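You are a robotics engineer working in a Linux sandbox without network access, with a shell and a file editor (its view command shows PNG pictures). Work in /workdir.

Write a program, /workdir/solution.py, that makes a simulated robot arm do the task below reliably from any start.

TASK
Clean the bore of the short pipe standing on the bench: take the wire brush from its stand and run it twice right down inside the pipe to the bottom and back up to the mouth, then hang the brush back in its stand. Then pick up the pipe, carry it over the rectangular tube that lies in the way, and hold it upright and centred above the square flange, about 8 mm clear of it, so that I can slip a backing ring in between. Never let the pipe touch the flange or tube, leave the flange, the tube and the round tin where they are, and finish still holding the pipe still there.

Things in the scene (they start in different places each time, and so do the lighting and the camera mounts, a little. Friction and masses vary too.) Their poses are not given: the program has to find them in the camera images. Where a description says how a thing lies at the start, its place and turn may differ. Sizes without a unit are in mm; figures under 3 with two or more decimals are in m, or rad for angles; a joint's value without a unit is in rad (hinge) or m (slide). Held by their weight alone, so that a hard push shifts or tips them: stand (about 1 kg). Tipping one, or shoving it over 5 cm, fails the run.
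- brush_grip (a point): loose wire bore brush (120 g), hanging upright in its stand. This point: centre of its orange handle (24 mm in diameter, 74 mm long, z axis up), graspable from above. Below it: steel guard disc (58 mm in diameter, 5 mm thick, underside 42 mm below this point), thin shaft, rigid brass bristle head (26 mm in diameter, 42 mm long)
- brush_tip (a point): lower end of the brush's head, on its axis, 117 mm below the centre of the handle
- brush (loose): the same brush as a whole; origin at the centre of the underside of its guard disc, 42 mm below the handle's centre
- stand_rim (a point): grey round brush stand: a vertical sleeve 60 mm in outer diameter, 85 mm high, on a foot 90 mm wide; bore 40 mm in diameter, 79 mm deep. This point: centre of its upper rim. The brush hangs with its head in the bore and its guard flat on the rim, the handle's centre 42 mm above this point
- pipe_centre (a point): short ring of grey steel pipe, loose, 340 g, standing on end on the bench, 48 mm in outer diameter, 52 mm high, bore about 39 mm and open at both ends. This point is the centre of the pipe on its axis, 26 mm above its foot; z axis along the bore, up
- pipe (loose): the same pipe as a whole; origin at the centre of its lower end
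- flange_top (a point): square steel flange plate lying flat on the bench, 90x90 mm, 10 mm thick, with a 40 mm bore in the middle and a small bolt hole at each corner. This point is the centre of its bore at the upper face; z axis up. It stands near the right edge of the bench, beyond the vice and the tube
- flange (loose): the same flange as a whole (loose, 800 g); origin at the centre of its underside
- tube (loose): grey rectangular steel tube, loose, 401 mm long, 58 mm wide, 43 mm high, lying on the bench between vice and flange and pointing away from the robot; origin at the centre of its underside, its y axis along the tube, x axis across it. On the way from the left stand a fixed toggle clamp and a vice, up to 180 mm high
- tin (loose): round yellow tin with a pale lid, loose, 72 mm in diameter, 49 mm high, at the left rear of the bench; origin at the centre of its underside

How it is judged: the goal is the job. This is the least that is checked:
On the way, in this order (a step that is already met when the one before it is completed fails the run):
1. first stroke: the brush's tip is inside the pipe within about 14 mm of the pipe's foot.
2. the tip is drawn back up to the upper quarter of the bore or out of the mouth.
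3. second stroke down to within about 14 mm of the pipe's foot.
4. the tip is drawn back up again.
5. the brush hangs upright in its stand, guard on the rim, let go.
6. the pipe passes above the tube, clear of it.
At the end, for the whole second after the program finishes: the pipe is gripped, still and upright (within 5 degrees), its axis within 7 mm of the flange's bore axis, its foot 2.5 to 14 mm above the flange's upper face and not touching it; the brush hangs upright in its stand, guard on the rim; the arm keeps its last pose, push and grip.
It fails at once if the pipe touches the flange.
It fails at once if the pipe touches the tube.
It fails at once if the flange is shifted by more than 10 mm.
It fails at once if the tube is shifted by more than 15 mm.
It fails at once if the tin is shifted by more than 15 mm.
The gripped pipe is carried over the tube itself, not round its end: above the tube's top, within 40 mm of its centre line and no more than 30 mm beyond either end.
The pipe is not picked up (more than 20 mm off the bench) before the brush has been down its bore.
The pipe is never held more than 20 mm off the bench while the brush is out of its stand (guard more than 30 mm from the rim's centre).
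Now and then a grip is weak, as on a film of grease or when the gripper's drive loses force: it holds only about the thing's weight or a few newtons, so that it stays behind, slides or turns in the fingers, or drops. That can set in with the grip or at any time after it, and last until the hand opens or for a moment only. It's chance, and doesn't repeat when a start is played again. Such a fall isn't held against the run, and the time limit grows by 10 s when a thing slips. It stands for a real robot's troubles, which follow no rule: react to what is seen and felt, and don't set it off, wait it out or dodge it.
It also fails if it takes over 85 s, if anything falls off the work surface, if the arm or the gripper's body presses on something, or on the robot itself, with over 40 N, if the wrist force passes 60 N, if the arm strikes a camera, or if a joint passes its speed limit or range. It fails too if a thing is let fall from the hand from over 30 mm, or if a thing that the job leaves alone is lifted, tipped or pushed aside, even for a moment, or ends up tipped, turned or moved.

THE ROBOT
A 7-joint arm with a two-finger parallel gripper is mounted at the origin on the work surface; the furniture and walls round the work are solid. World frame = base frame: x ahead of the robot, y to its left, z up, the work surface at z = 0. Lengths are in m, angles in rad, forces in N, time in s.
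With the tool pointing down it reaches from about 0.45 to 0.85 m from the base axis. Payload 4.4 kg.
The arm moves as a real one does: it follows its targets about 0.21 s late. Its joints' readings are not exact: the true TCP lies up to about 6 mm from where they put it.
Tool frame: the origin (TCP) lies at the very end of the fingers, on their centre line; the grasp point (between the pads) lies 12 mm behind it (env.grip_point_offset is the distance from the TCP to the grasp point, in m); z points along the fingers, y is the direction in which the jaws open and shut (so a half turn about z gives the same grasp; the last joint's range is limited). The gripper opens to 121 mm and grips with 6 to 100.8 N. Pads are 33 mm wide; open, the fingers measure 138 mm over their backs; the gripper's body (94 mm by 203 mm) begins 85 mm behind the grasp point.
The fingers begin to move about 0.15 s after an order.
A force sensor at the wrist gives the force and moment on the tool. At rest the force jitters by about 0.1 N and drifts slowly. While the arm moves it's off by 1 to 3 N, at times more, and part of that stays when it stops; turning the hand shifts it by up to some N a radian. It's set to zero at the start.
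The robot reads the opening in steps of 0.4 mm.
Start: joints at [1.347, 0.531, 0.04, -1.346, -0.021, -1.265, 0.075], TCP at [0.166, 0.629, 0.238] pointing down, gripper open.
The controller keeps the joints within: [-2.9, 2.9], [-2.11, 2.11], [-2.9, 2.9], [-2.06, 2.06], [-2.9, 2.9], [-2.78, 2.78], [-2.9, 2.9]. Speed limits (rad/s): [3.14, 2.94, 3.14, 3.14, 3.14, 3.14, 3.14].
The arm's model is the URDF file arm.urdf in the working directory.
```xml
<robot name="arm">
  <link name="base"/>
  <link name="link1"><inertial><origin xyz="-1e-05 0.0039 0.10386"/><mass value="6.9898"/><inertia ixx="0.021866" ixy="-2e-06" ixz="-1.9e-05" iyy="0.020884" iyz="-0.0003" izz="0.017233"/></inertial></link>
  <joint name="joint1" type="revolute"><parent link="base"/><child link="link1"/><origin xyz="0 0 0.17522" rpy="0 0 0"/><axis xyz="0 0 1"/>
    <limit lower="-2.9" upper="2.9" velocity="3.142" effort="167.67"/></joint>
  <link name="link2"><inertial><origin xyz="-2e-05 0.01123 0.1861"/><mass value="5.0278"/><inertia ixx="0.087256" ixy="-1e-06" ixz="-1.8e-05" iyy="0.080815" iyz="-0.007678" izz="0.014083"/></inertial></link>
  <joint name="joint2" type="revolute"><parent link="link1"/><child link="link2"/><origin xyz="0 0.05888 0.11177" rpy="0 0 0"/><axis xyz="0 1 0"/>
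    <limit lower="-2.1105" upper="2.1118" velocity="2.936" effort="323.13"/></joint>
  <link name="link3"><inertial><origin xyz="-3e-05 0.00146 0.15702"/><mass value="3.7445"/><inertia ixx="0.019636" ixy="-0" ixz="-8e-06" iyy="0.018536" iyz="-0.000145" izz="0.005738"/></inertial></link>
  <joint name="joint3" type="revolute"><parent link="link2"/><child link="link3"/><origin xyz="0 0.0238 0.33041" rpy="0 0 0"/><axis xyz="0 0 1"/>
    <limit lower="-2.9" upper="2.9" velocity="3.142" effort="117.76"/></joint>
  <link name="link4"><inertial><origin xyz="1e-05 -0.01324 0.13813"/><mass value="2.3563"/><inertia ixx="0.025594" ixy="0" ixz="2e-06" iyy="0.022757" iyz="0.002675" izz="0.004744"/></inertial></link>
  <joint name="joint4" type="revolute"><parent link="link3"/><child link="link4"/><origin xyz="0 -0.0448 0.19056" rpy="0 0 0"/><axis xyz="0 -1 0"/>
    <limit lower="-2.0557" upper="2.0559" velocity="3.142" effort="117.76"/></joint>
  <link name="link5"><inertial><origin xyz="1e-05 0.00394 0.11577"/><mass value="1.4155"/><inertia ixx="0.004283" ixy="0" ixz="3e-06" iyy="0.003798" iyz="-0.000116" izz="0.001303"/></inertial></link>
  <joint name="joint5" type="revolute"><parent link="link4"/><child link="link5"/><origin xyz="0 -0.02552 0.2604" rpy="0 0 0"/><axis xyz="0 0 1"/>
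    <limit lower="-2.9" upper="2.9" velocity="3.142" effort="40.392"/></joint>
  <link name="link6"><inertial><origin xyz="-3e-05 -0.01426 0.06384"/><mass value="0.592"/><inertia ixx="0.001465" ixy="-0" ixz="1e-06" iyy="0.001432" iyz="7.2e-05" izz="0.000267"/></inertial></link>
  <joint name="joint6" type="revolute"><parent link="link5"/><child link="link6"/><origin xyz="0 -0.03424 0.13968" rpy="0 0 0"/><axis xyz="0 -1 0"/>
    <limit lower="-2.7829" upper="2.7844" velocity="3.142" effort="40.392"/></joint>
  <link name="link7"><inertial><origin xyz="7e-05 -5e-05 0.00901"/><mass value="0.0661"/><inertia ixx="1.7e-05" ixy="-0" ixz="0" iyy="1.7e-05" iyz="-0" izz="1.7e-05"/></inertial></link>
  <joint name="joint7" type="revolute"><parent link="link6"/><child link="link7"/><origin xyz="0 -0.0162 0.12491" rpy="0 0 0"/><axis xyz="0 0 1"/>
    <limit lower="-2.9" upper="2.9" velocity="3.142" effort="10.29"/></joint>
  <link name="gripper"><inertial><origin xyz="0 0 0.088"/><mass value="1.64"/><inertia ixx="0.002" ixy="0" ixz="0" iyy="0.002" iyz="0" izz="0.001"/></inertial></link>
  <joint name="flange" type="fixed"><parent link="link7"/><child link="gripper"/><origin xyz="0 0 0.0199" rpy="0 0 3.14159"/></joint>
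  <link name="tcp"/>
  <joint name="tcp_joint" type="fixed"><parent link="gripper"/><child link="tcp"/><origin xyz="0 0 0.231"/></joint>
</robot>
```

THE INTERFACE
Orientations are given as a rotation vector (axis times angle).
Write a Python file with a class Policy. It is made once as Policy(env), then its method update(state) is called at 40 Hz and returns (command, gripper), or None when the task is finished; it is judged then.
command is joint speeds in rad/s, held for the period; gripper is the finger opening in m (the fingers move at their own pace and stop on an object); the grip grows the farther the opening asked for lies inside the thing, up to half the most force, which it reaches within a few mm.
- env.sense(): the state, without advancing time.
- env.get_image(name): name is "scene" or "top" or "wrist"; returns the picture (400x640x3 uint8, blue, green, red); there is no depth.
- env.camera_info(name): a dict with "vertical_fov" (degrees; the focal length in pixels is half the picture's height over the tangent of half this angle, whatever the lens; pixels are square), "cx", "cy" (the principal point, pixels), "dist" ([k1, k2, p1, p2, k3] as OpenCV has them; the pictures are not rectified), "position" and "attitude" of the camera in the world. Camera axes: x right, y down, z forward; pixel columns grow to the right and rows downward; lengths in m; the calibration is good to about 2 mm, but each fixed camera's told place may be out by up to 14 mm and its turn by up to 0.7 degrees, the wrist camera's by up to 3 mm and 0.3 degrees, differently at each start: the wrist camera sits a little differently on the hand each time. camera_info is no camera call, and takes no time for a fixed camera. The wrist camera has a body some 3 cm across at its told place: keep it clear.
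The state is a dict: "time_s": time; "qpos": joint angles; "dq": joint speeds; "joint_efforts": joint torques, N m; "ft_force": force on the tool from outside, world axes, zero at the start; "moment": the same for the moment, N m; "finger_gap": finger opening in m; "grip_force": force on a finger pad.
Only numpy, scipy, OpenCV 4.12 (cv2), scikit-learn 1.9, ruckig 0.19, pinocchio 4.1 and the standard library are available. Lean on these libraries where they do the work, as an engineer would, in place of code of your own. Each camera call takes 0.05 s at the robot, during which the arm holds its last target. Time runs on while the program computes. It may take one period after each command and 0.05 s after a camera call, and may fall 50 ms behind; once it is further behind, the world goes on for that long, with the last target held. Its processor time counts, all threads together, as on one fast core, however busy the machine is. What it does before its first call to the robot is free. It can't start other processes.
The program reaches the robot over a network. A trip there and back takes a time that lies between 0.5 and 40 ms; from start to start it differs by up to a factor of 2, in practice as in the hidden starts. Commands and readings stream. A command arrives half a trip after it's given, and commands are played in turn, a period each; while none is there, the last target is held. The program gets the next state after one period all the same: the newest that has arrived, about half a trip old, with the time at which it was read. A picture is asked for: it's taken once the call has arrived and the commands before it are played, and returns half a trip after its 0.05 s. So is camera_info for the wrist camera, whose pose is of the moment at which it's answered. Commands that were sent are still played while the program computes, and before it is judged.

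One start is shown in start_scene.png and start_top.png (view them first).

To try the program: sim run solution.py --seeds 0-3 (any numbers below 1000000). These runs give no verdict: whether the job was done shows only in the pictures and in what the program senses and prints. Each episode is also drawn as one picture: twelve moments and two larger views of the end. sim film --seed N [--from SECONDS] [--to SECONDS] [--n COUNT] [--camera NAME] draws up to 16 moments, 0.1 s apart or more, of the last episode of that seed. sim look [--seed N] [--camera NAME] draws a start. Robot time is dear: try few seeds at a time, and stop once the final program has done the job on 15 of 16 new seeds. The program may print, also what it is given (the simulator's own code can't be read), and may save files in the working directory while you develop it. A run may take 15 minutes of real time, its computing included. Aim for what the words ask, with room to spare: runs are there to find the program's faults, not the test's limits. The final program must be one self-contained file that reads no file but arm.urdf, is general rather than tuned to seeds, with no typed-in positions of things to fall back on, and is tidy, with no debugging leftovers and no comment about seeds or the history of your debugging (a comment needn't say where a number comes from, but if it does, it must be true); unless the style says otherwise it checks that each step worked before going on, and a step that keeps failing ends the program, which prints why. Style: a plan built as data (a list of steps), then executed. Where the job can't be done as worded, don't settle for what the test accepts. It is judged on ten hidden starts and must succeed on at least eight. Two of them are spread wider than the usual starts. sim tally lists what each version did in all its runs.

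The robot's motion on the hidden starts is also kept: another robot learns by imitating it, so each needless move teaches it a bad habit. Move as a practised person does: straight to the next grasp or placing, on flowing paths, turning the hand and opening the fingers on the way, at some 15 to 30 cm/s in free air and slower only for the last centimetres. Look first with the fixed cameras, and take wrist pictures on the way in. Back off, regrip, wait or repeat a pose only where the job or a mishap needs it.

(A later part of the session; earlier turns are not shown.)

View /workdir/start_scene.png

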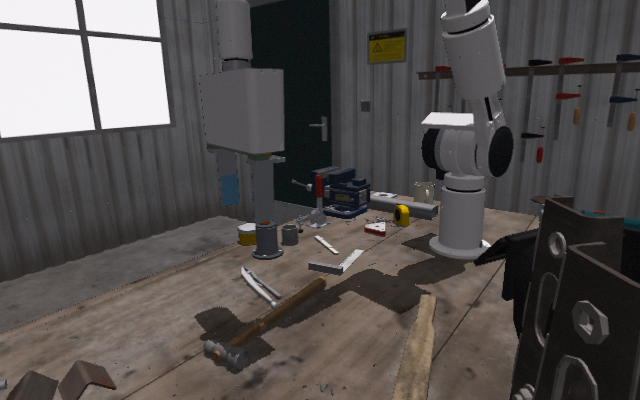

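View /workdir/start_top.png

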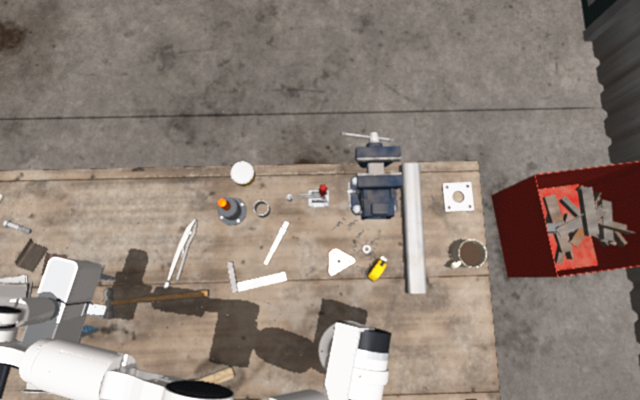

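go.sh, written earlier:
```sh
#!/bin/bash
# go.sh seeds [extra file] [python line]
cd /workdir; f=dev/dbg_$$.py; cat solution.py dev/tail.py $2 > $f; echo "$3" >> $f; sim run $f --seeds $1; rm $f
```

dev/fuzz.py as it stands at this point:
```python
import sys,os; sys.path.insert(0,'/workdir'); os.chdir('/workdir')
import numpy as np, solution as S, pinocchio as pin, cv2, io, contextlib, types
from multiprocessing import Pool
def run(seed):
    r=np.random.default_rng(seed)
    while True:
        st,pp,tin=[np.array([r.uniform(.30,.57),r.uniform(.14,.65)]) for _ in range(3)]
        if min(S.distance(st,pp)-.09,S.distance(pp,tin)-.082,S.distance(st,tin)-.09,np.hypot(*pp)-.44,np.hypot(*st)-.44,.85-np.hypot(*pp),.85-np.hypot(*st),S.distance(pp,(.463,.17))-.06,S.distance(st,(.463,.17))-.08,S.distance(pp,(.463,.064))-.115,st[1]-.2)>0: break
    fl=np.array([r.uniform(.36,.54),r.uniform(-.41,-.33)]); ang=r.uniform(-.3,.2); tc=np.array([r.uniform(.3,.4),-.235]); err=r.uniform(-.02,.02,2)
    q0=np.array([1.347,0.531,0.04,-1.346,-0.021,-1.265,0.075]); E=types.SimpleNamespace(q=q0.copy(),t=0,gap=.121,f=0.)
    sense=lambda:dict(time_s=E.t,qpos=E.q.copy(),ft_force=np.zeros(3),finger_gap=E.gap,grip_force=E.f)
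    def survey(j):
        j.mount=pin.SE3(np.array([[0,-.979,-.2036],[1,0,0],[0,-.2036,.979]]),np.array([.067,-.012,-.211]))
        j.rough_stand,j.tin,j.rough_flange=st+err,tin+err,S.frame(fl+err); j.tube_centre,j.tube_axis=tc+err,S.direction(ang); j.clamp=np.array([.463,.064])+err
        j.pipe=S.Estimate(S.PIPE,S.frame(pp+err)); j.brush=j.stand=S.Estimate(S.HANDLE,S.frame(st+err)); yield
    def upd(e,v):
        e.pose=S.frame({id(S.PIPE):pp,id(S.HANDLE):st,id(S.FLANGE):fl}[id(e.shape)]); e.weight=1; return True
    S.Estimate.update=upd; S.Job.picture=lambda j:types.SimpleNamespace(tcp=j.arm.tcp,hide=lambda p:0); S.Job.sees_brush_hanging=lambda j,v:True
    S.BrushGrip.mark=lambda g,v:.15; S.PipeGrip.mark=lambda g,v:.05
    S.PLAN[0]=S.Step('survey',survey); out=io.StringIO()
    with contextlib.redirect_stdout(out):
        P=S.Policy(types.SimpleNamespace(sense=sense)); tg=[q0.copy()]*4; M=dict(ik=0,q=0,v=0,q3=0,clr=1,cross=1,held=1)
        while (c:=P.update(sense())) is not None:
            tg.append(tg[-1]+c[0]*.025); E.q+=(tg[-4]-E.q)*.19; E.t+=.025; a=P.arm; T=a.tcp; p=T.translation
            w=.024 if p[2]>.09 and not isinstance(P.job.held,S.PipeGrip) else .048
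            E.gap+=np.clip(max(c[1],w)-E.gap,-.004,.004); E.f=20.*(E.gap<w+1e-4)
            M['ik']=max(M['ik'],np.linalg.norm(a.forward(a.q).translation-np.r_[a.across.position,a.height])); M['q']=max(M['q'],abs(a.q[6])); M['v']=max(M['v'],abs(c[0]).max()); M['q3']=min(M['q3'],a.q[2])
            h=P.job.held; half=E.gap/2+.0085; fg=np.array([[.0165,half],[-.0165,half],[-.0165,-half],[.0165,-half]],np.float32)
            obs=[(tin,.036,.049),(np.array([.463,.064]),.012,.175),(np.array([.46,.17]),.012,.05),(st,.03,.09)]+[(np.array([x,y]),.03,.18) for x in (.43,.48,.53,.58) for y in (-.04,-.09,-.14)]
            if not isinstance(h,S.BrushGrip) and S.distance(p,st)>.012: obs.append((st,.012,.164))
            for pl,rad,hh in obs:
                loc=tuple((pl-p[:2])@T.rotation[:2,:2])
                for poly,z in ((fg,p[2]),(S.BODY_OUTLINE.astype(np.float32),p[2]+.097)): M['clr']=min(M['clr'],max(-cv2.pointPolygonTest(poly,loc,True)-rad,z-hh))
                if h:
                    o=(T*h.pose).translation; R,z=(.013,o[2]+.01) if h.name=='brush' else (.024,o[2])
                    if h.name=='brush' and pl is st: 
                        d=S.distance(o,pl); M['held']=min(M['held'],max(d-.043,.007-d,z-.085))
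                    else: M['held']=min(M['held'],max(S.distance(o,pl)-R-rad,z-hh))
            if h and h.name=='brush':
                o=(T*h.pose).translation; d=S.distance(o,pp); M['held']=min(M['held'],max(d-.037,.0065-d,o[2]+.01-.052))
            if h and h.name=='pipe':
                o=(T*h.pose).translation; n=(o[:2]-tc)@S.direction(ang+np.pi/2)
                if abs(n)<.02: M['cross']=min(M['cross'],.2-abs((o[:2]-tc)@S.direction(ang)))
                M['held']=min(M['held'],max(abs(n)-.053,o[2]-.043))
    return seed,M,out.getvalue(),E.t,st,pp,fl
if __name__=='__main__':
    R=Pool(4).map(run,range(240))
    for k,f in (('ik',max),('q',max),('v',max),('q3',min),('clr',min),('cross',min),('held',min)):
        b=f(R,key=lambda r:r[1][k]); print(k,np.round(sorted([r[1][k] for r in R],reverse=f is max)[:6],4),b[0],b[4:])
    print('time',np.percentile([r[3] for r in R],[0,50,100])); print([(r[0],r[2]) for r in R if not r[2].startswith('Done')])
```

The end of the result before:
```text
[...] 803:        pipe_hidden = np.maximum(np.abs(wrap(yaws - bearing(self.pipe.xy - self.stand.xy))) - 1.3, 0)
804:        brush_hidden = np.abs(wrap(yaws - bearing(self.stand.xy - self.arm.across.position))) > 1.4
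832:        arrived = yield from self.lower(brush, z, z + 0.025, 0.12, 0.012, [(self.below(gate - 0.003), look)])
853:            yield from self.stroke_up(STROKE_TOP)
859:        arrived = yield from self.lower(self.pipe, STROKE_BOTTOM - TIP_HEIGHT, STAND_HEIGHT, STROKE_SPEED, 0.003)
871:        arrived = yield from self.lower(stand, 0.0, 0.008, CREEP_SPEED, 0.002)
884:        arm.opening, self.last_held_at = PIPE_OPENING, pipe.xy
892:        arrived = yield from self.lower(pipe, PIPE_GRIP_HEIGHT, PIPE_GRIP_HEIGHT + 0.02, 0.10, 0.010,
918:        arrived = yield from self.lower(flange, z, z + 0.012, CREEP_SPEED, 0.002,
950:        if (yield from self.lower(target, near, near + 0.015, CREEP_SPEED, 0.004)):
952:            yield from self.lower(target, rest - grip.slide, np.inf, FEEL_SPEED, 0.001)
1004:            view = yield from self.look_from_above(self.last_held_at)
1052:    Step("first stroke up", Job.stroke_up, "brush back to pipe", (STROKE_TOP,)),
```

```bash
cd /workdir/dev; python3 - <<'E'
s=open('fuzz.py').read()
s=s.replace("    q0=np.array([1.347","    while abs((fl-tc)@S.direction(ang+np.pi/2))<.078: fl[1]-=.004\n    q0=np.array([1.347")
open('fuzz.py','w').write(s)
E
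python3 fuzz.py | grep "held\|time\|^\["; ./go.sh 112 dev/injt.py "INJ=[('carry the pipe over the tube',2.0,5,.0002)]"
```

```text
held [0.0046 0.0047 0.0047 0.0047 0.0047 0.0047] 186 (array([0.4477587 , 0.46371988]), array([0.53551956, 0.50778918]), array([ 0.40618593, -0.369279  ]))
time [15.55 17.35 20.65]
[]
seed 112: ran (20.11 s, 0.31 s of it while the program computed)
  peaks (forces smoothed over 0.04 s; joint_speed as a share of its limit): {'wrist_N': 7.8, 'joint_speed': 0.49}
  printed:
    0.00 survey the bench
    0.32 grasp the brush
    3.38 bring the brush to the pipe
    5.18 first stroke down
    6.11 first stroke up
    6.97 second stroke down
    7.80 second stroke up
    8.63 hang the brush up
    11.24 leave the brush hanging
    11.74 grasp the pipe
    14.03 carry the pipe over the tube
      INJECT 16.05
    16.2 s, 'carry the pipe over the tube': the grip on the pipe is fading; recovering.
    16.25 put the pipe down
    16.4 s, 'put the pipe down': the pipe has slipped out of the fingers; recovering.
    16.40 find the pipe
    18.1 s, 'find the pipe': the pipe does not stand on the bench near where it fell; recovering.
    Giving up: 'find the pipe' failed 2 times, last because the pipe does not stand on the bench near where it fell.
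    /workdir/dev/logs/17992208995.pkl
seed 112 drawn, picture: /workdir/pics/film_31_112.png
1 run
```

View /workdir/pics/film_31_112.png

```bash
cd /workdir/dev; cat show.py; python3 show.py logs/17992208995.pkl 15.8 20 2 | head -40
```

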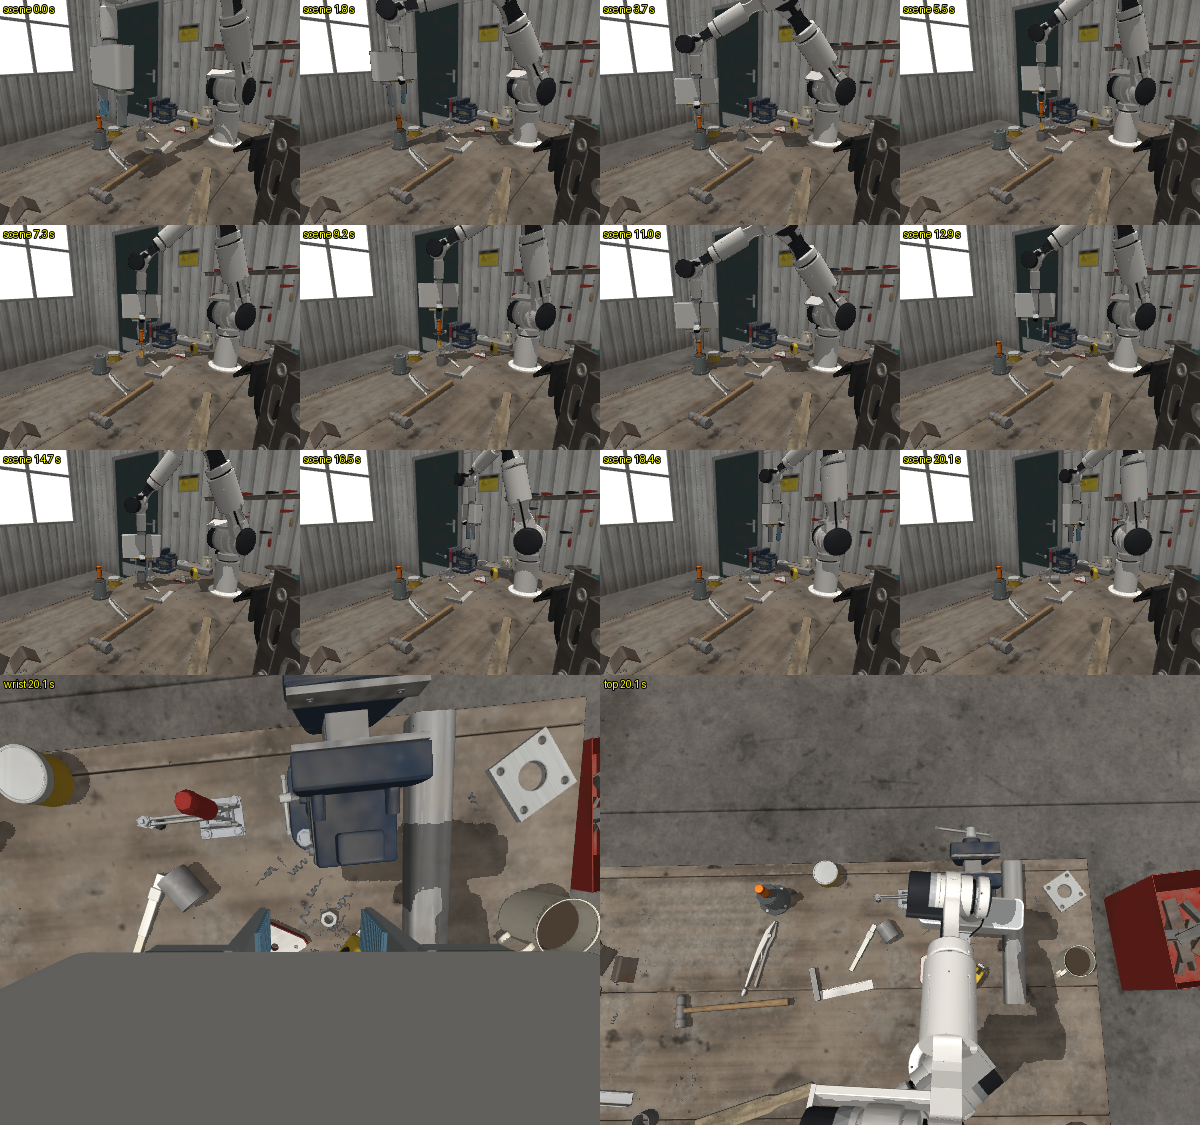

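```text
import sys; sys.path.insert(0,'/workdir')
from k import *
import solution as S
f_=sys.argv[1] if len(sys.argv)>1 else sorted(glob.glob('logs/*'))[-1]
L=pickle.load(open(f_,'rb'))
o=[]
for p in L['pics']:
    im=cv2.resize(np.clip(p['im'][110:270,230:430]*1.5,0,255).astype(np.uint8),None,fx=2.4,fy=2.4,interpolation=cv2.INTER_CUBIC)
    cv2.putText(im,f"{p['t']:.2f} {p['step']}",(3,14),0,.5,(0,255,255)); o.append(im)
while len(o)%4:o.append(o[0]*0)
cv2.imwrite('/tmp/a.png',np.vstack([np.hstack(o[i:i+4]) for i in range(0,len(o),4)]))
if len(sys.argv)>3:
  for s in L['log'][::int(sys.argv[4]) if len(sys.argv)>4 else 1]:
    if float(sys.argv[2])<=s['time_s']<=float(sys.argv[3]): print(f"{s['time_s']:.2f}",s['step'][:12],(s['tcp']*1e3).round(1),(s['cmd'][2]*1e3).round(1),s['ft_force'].round(1),s['moment'].round(2),round(s['finger_gap']*1e3,1),round(s['grip_force'],1))
15.80 carry the pi [396.1  83.7 228.1] 227.0 [ 0.3  1.5 -4.2] [-0.03  0.03  0.01] 47.3 50.4
15.85 carry the pi [398.6  69.9 228.1] 227.0 [ 1.1 -0.3 -3.2] [-0.02 -0.04  0.02] 47.3 50.4
15.90 carry the pi [400.8  56.  228.1] 227.0 [-0.7  1.1 -3.2] [-0.03  0.03  0.02] 47.3 50.4
15.95 carry the pi [403.   42.  228.1] 227.0 [-0.6  0.7 -1. ] [-0.01  0.06  0.  ] 47.3 50.4
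16.00 carry the pi [405.4  28.  228.2] 227.0 [-0.1 -0.5 -0.9] [-0.04  0.04  0.01] 47.3 50.4
16.05 carry the pi [408.   14.2 228.3] 227.0 [ 1.   1.2 -1.6] [-0.03  0.04  0.01] 47.3 50.4
16.10 carry the pi [410.6   0.5 228.3] 227.0 [-0.   0.6 -1.6] [-0.03  0.04  0.01] 47.3 50.4
16.15 carry the pi [413.2 -13.2 228.3] 227.0 [-0.4  0.5 -1.5] [-0.01  0.03 -0.  ] 47.3 50.4
16.20 carry the pi [415.8 -26.9 228.4] 227.0 [-1.4  0.  -1.9] [-0.02  0.03 -0.  ] 47.3 50.4
16.25 put the pipe [418.3 -40.6 228.4] 227.0 [-1.2 -0.5 -2.4] [-0.02  0.04  0.01] 48.0 3.2
16.30 put the pipe [420.9 -54.4 228.5] 227.0 [-0.1 -1.  -0. ] [-0.01  0.04 -0.02] 48.0 0.0
16.35 put the pipe [423.7 -68.2 228.6] 227.0 [ 0.2 -0.4 -0.6] [-0.01  0.02  0.  ] 47.6 0.0
16.40 find the pip [426.3 -82.  228.7] 227.0 [ 1.3  0.1 -0.5] [-0.04  0.   -0.  ] 43.3 0.0
16.45 find the pip [428.5 -95.6 228.7] 227.6 [-0.5 -0.7 -0.9] [-0.05 -0.01  0.01] 41.2 0.0
16.50 find the pip [ 430.1 -108.7  228.6] 228.9 [ 0.9 -1.5 -0. ] [-0.08 -0.02  0.  ] 40.5 0.0
16.55 find the pip [ 431.1 -121.   228.6] 229.9 [ 0.9 -1.5  0.3] [-0.11 -0.03 -0.  ] 40.1 0.0
16.60 find the pip [ 431.2 -132.   228.7] 230.0 [ 1.  -1.1  0.8] [-0.11 -0.04 -0.01] 43.0 0.0
16.65 find the pip [ 430.4 -141.4  229. ] 230.0 [ 1. -2. -0.] [-0.12 -0.04  0.  ] 49.0 0.0
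16.70 find the pip [ 428.5 -149.   229.5] 230.0 [ 0.3 -1.7 -0.4] [-0.16 -0.03 -0.  ] 56.6 0.0
16.75 find the pip [ 426.1 -154.6  229.9] 230.0 [ 0.3 -1.8 -0.1] [-0.14 -0.03 -0.  ] 63.7 0.0
16.80 find the pip [ 423.2 -158.3  230.3] 230.0 [ 0.1 -1.8 -0.6] [-0.16 -0.05 -0.  ] 66.6 0.0
16.85 find the pip [ 419.3 -160.   230.6] 230.0 [ 0.  -2.1 -1. ] [-0.15  0.01 -0.02] 67.3 0.0
16.90 find the pip [ 415.2 -159.8  230.8] 230.0 [-0.2 -2.1 -0.2] [-0.13  0.01 -0.01] 67.7 0.0
16.95 find the pip [ 411.  -157.9  230.9] 230.0 [-1.2 -1.3  0.4] [-0.16  0.03 -0.  ] 68.0 0.0
17.00 find the pip [ 406.9 -153.9  231. ] 230.0 [-1.3 -0.  -0.9] [-0.15  0.02  0.01] 68.0 0.0
17.05 find the pip [ 402.7 -147.8  231.1] 230.0 [-1.4 -0.7 -0.9] [-0.14  0.01  0.  ] 68.0 0.0
17.10 find the pip [ 398.7 -140.1  231.2] 230.0 [ 0.4 -0.4  0.3] [-0.1   0.02  0.01] 68.0 0.0
17.15 find the pip [ 394.6 -131.2  231.3] 230.0 [ 0.5 -0.5 -0.4] [-0.07  0.02  0.01] 68.0 0.0
17.20 find the pip [ 390.5 -121.6  231.4] 230.0 [-0.3 -0.9 -0.4] [-0.06  0.01 -0.  ] 68.0 0.0
17.25 find the pip [ 386.5 -111.4  231.5] 230.0 [ 0.8 -1.1 -0.3] [-0.03  0.01  0.  ] 68.0 0.0
17.30 find the pip [ 382.3 -101.1  231.5] 230.0 [-0.6 -0.7 -0.6] [-0.03  0.01  0.02] 68.0 0.0
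17.35 find the pip [378.2 -90.6 231.6] 230.0 [ 0.  -0.4  0.2] [-0.01  0.01  0.01] 68.0 0.0
17.40 find the pip [374.  -80.2 231.6] 230.0 [ 0.5 -1.3 -0.1] [-0.02  0.03  0.01] 68.0 0.0
17.45 find the pip [370.  -70.1 231.6] 230.0 [ 0.3 -0.2 -0. ] [ 0.07 -0.01  0.01] 68.0 0.0
17.50 find the pip [365.9 -61.2 231.7] 230.0 [-1.5  0.8 -0.5] [0.1  0.02 0.02] 68.0 0.0
17.55 find the pip [361.9 -54.1 231.8] 230.0 [-0.3  1.   0.4] [0.1  0.04 0.01] 68.0 0.0
17.60 find the pip [358.4 -49.  231.8] 230.0 [-0.8  0.8  0.6] [0.09 0.05 0.01] 68.0 0.0
17.65 find the pip [355.7 -45.7 231.8] 230.0 [-0.2  0.2 -0.7] [0.04 0.06 0.01] 68.0 0.0
17.70 find the pip [353.9 -43.4 231.9] 230.0 [-0.6  0.4  0.3] [0.04 0.05 0.02] 68.0 0.0
17.75 find the pip [352.4 -42.  231.6] 230.0 [-0.1  1.1 -0.4] [0.01 0.   0.  ] 68.0 0.0
```

```bash
cd /workdir/dev; ./go.sh 112 dev/injt.py "INJ=[('carry the pipe over the tube',2.0,3,.0002)]"
```

```text
seed 112: ran (30.67 s, 0.23 s of it while the program computed)
  peaks (forces smoothed over 0.04 s; joint_speed as a share of its limit): {'wrist_N': 24.4, 'joint_speed': 0.33}
  printed:
    0.00 survey the bench
    0.38 grasp the brush
    3.44 bring the brush to the pipe
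    5.24 first stroke down
    6.17 first stroke up
    7.03 second stroke down
    7.86 second stroke up
    8.69 hang the brush up
    11.30 leave the brush hanging
    11.80 grasp the pipe
    14.09 carry the pipe over the tube
      INJECT 16.11
    16.3 s, 'carry the pipe over the tube': the grip on the pipe is fading; recovering.
    16.31 put the pipe down
    22.43 find the pipe
    22.52 grasp the pipe
    22.91 carry the pipe over the tube
    26.31 hold the pipe above the flange
    27.49 dev touchdown
    TRUE GAP 7.6 mm; moment [0.08230098 0.21200636 0.0189627 ]
    Done after 29.4 s.
    /workdir/dev/logs/17992210275.pkl
seed 112 drawn, picture: /workdir/pics/film_32_112.png
1 run
```

```bash
cd /workdir; md5sum solution.py; sim run solution.py --seeds 200-207
```

```text
6c9880d1f90369854e426812c9050a98  solution.py
seed 200: ran (19.13 s, 0.2 s of it while the program computed)
  peaks (forces smoothed over 0.04 s; joint_speed as a share of its limit): {'wrist_N': 8.36, 'joint_speed': 0.28}
  printed:
    Done after 17.8 s.
seed 201: ran (18.84 s, 0.19 s of it while the program computed)
  peaks (forces smoothed over 0.04 s; joint_speed as a share of its limit): {'wrist_N': 6.82, 'joint_speed': 0.52}
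  printed:
    Done after 17.5 s.
seed 202: ran (20.72 s, 0.28 s of it while the program computed)
  peaks (forces smoothed over 0.04 s; joint_speed as a share of its limit): {'wrist_N': 7.07, 'joint_speed': 0.53}
  printed:
    13.2 s, 'carry the pipe over the tube': the grip on the pipe is fading; recovering.
    Done after 19.4 s.
seed 203: ran (20.49 s, 0.23 s of it while the program computed)
  peaks (forces smoothed over 0.04 s; joint_speed as a share of its limit): {'wrist_N': 6.52, 'joint_speed': 0.66}
  printed:
    Done after 19.2 s.
seed 204: ran (19.47 s, 0.13 s of it while the program computed)
  peaks (forces smoothed over 0.04 s; joint_speed as a share of its limit): {'wrist_N': 7.28, 'joint_speed': 0.29}
  printed:
    Done after 18.2 s.
seed 205: ran (19.69 s, 0.25 s of it while the program computed)
  peaks (forces smoothed over 0.04 s; joint_speed as a share of its limit): {'wrist_N': 7.27, 'joint_speed': 0.31}
  printed:
    Done after 18.4 s.
seed 206: ran (18.82 s, 0.12 s of it while the program computed)
  peaks (forces smoothed over 0.04 s; joint_speed as a share of its limit): {'wrist_N': 8.49, 'joint_speed': 0.29}
  printed:
    Done after 17.5 s.
seed 207: ran (19.17 s, 0.17 s of it while the program computed)
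  peaks (forces smoothed over 0.04 s; joint_speed as a share of its limit): {'wrist_N': 7.06, 'joint_speed': 0.33}
  printed:
    Done after 17.9 s.
seed 200 drawn, picture: /workdir/pics/film_40_200.png
seed 201 drawn, picture: /workdir/pics/film_40_201.png
seed 202 drawn, picture: /workdir/pics/film_40_202.png
seed 203 drawn, picture: /workdir/pics/film_40_203.png
seed 204 drawn, picture: /workdir/pics/film_40_204.png
seed 205 drawn, picture: /workdir/pics/film_40_205.png
seed 206 drawn, picture: /workdir/pics/film_40_206.png
seed 207 drawn, picture: /workdir/pics/film_40_207.png
8 run
```

```bash
cd /workdir; cat > dev/ends.py <<'E'
import sys,cv2,numpy as np
o=[]
for f in sys.argv[1:]:
    im=cv2.imread(f)[675:]; im=cv2.resize(im,None,fx=.8,fy=.8,interpolation=cv2.INTER_AREA); cv2.putText(im,f[-7:-4],(5,350),0,1,(0,255,255),2); o.append(im)
cv2.imwrite('/tmp/a.png',np.vstack([np.hstack(o[i:i+2]) for i in range(0,len(o),2)]))
E
python3 dev/ends.py pics/film_40_20?.png
```

View /tmp/a.png

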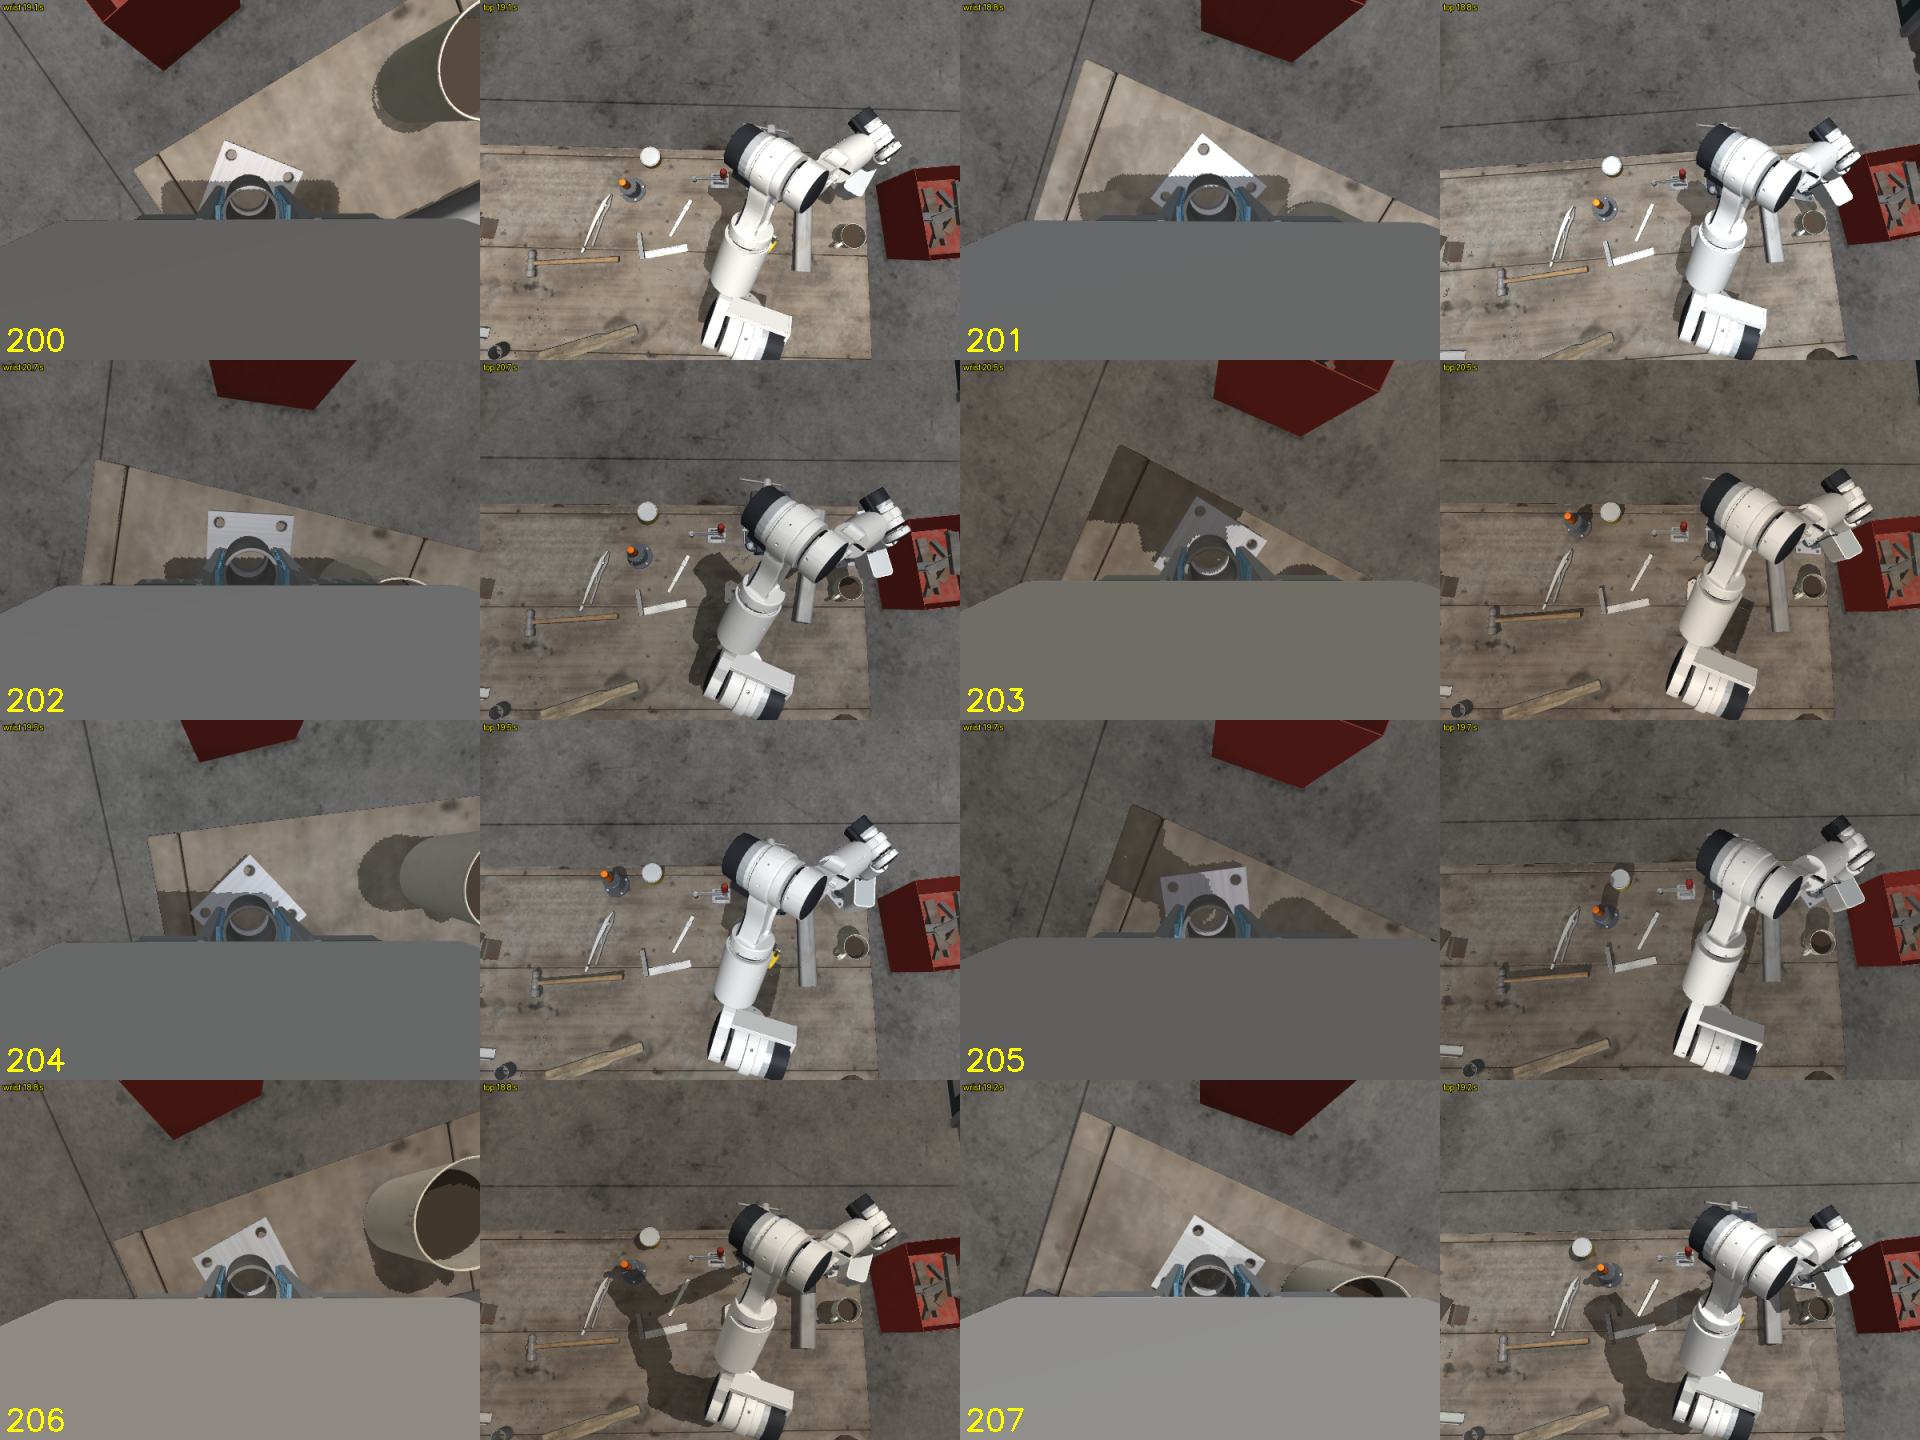

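```bash
cd /workdir; sim run solution.py --seeds 208-215 | tee /tmp/o.txt | grep -v drawn; python3 dev/ends.py $(grep -o '/workdir/pics/[^ ]*png' /tmp/o.txt)
```

View /tmp/a.png

```text
seed 208: ran (21.99 s, 0.26 s of it while the program computed)
  peaks (forces smoothed over 0.04 s; joint_speed as a share of its limit): {'wrist_N': 6.29, 'joint_speed': 0.35}
  printed:
    Done after 20.7 s.
seed 209: ran (20.63 s, 0.23 s of it while the program computed)
  peaks (forces smoothed over 0.04 s; joint_speed as a share of its limit): {'wrist_N': 6.45, 'joint_speed': 0.38}
  printed:
    Done after 19.3 s.
seed 210: ran (20.29 s, 0.2 s of it while the program computed)
  peaks (forces smoothed over 0.04 s; joint_speed as a share of its limit): {'wrist_N': 7.09, 'joint_speed': 0.36}
  printed:
    Done after 19.0 s.
seed 211: ran (19.16 s, 0.23 s of it while the program computed)
  peaks (forces smoothed over 0.04 s; joint_speed as a share of its limit): {'wrist_N': 6.73, 'joint_speed': 0.28}
  printed:
    Done after 17.9 s.
seed 212: ran (20.02 s, 0.22 s of it while the program computed)
  peaks (forces smoothed over 0.04 s; joint_speed as a share of its limit): {'wrist_N': 6.69, 'joint_speed': 0.36}
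  printed:
    Done after 18.7 s.
seed 213: ran (20.52 s, 0.16 s of it while the program computed)
  peaks (forces smoothed over 0.04 s; joint_speed as a share of its limit): {'wrist_N': 6.4, 'joint_speed': 0.36}
  printed:
    Done after 19.2 s.
seed 214: ran (19.46 s, 0.21 s of it while the program computed)
  peaks (forces smoothed over 0.04 s; joint_speed as a share of its limit): {'wrist_N': 7.59, 'joint_speed': 0.26}
  printed:
    Done after 18.2 s.
seed 215: ran (19.84 s, 0.2 s of it while the program computed)
  peaks (forces smoothed over 0.04 s; joint_speed as a share of its limit): {'wrist_N': 7.01, 'joint_speed': 0.65}
  printed:
    Done after 18.5 s.
8 run
```

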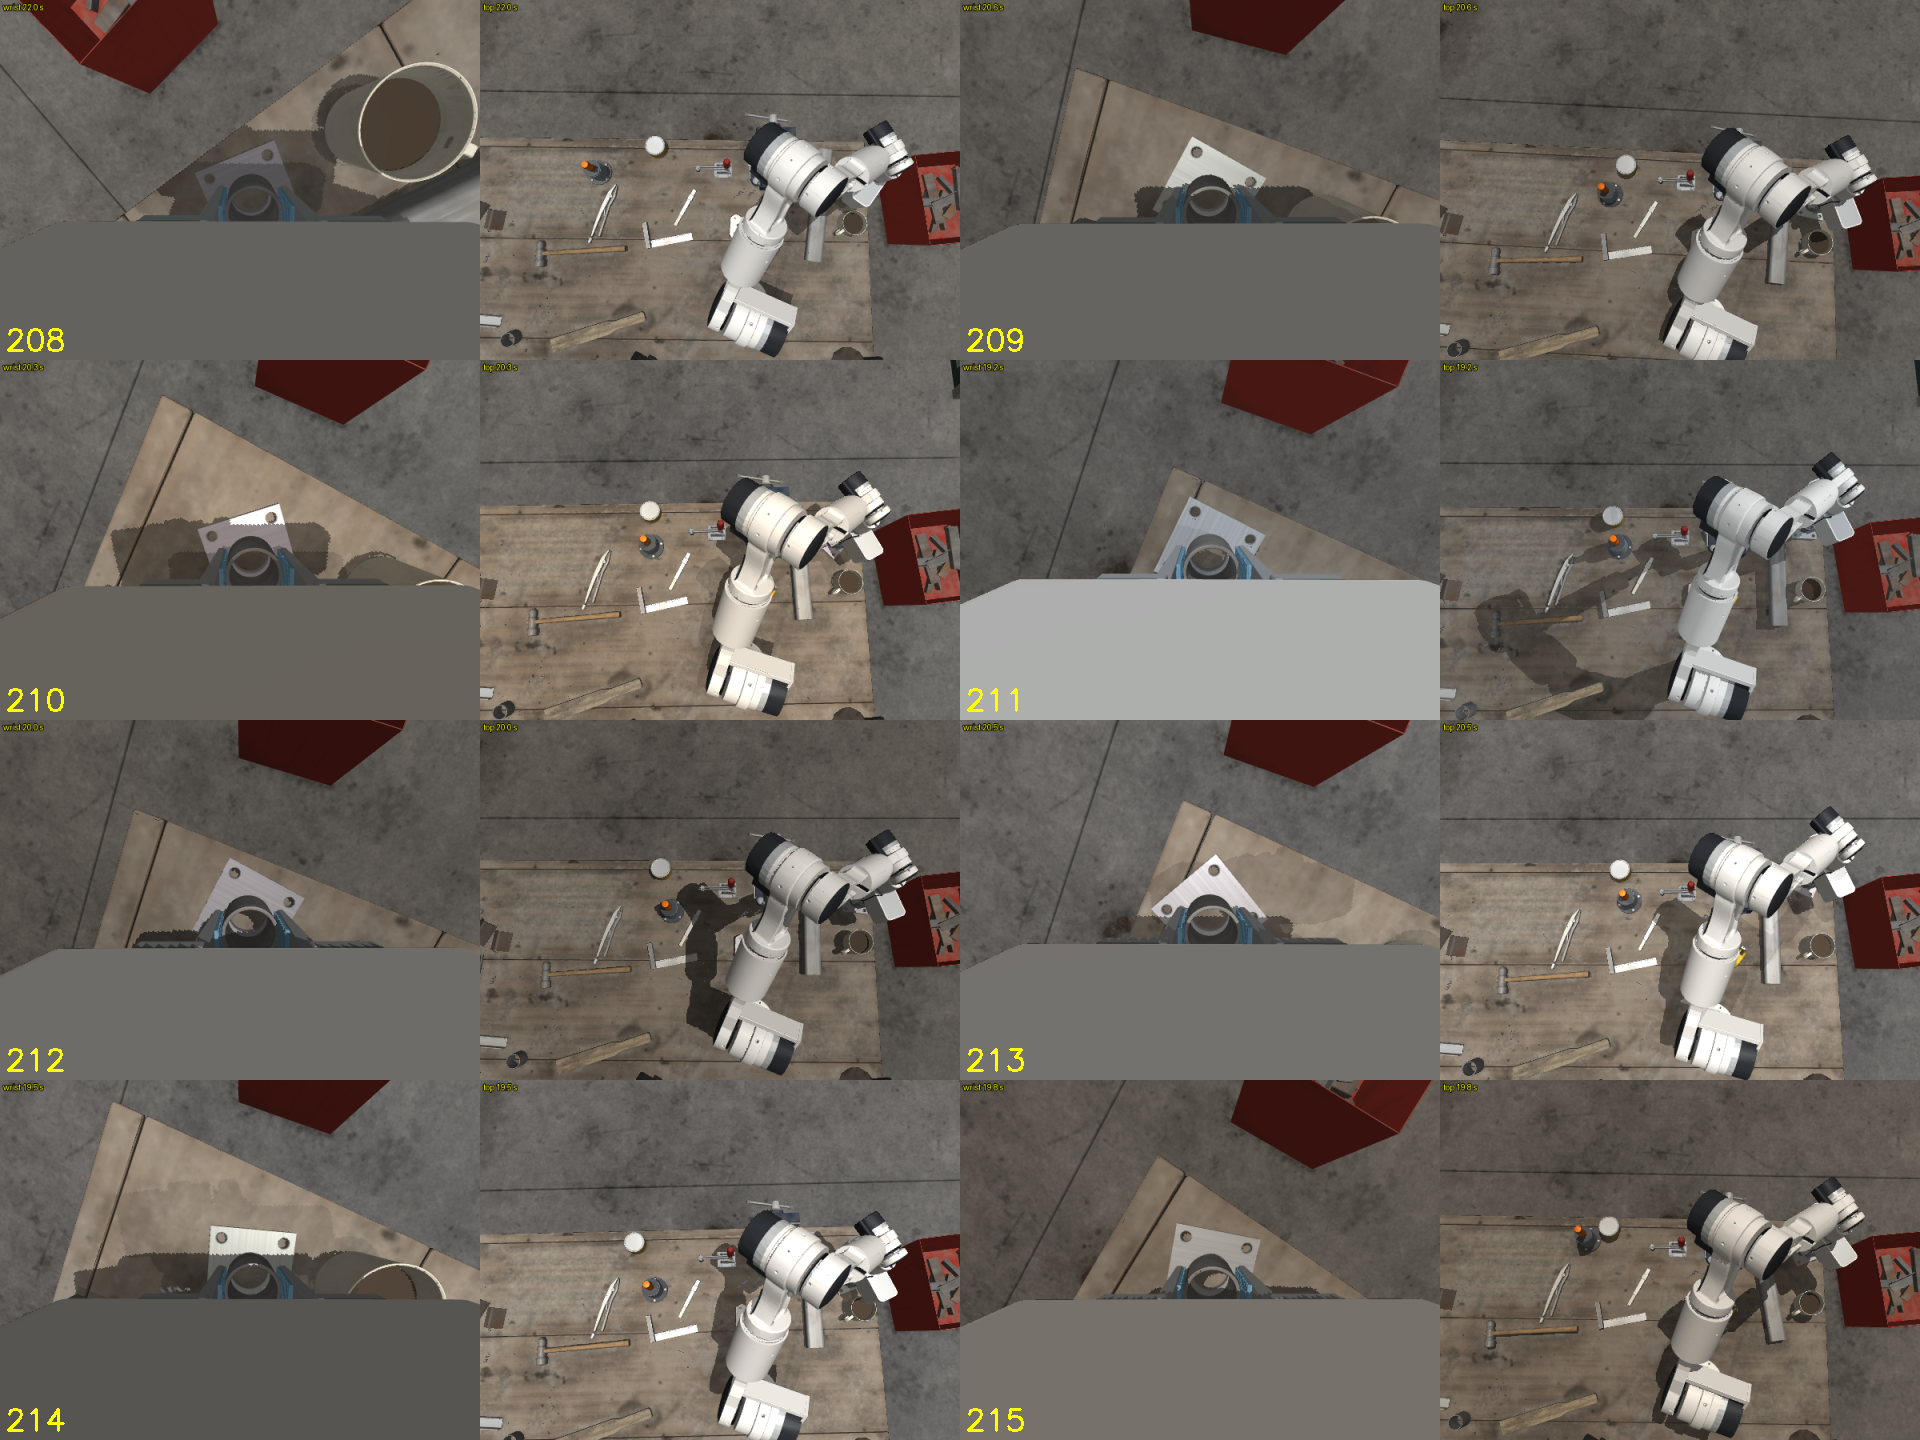

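```bash
cd /workdir; sim tally | tail -40; md5sum solution.py; sim film --seed 202 --from 4.5 --to 19.5 --n 16 --camera wrist | tee /tmp/o.txt; cp $(grep -o '/workdir/pics/[^ ]*png' /tmp/o.txt | tail -1) /tmp/a.png
```

View /tmp/a.png

```text
versions 1-5: 10 runs
version 6, dev/dbg_2286.py: 1 runs, on seeds 8; peak wrist force 7 N, highest fall 6 mm, largest shift of a thing to be left alone 0 mm
version 7, dev/dbg_2285.py: 1 runs, on seeds 7; peak wrist force 42 N, highest fall 11 mm, largest shift of a thing to be left alone 0 mm
version 8, dev/dbg_2287.py: 1 runs, on seeds 9; peak wrist force 7 N, highest fall 76 mm, largest shift of a thing to be left alone 0 mm
version 9, dev/dbg_2490.py: 12 runs, on seeds 100-111; peak wrist force 9 N, highest fall 0 mm, largest shift of a thing to be left alone 0 mm
version 10, dev/dbg_4741.py: 1 runs, on seeds 112; peak wrist force 6 N, highest fall 21 mm, largest shift of a thing to be left alone 0 mm
version 11, dev/dbg_4742.py: 1 runs, on seeds 132; peak wrist force 17 N, highest fall 94 mm, largest shift of a thing to be left alone 0 mm
version 12, dev/dbg_4743.py: 1 runs, on seeds 49; peak wrist force 13 N, highest fall 52 mm, largest shift of a thing to be left alone 0 mm
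version 13, dev/dbg_4870.py: 1 runs, on seeds 112; peak wrist force 22 N, highest fall 26 mm, largest shift of a thing to be left alone 0 mm
version 14, dev/dbg_4871.py: 1 runs, on seeds 106; peak wrist force 25 N, highest fall 0 mm, largest shift of a thing to be left alone 0 mm
version 15, dev/dbg_5179.py: 1 runs, on seeds 112; peak wrist force 8 N, highest fall 91 mm, largest shift of a thing to be left alone 0 mm
version 16, dev/dbg_5242.py: 1 runs, on seeds 112; peak wrist force 24 N, highest fall 0 mm, largest shift of a thing to be left alone 0 mm
version 17, solution.py as it stands: 16 runs, on seeds 200-215; peak wrist force 8 N, highest fall 0 mm, largest shift of a thing to be left alone 0 mm
6c9880d1f90369854e426812c9050a98  solution.py
picture: /workdir/pics/part_1_202.png
```

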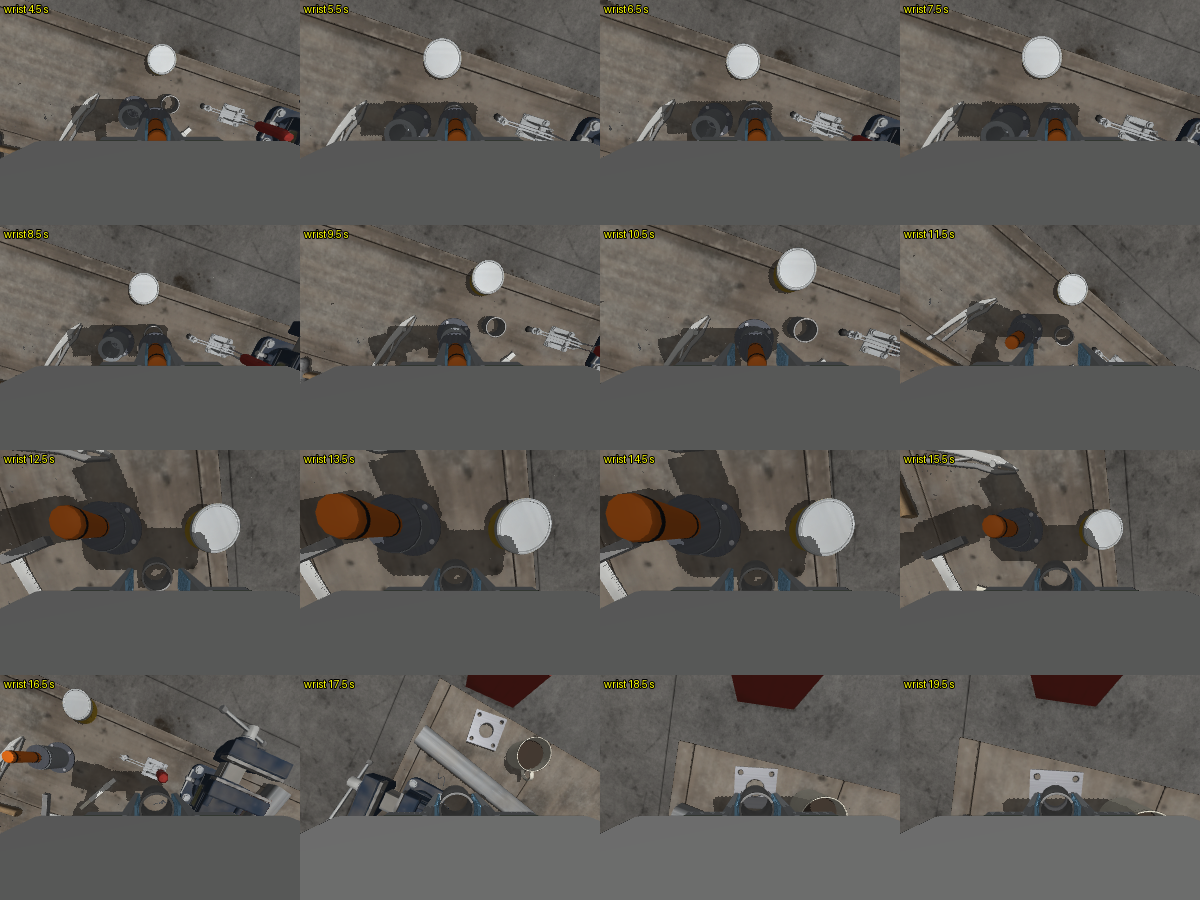

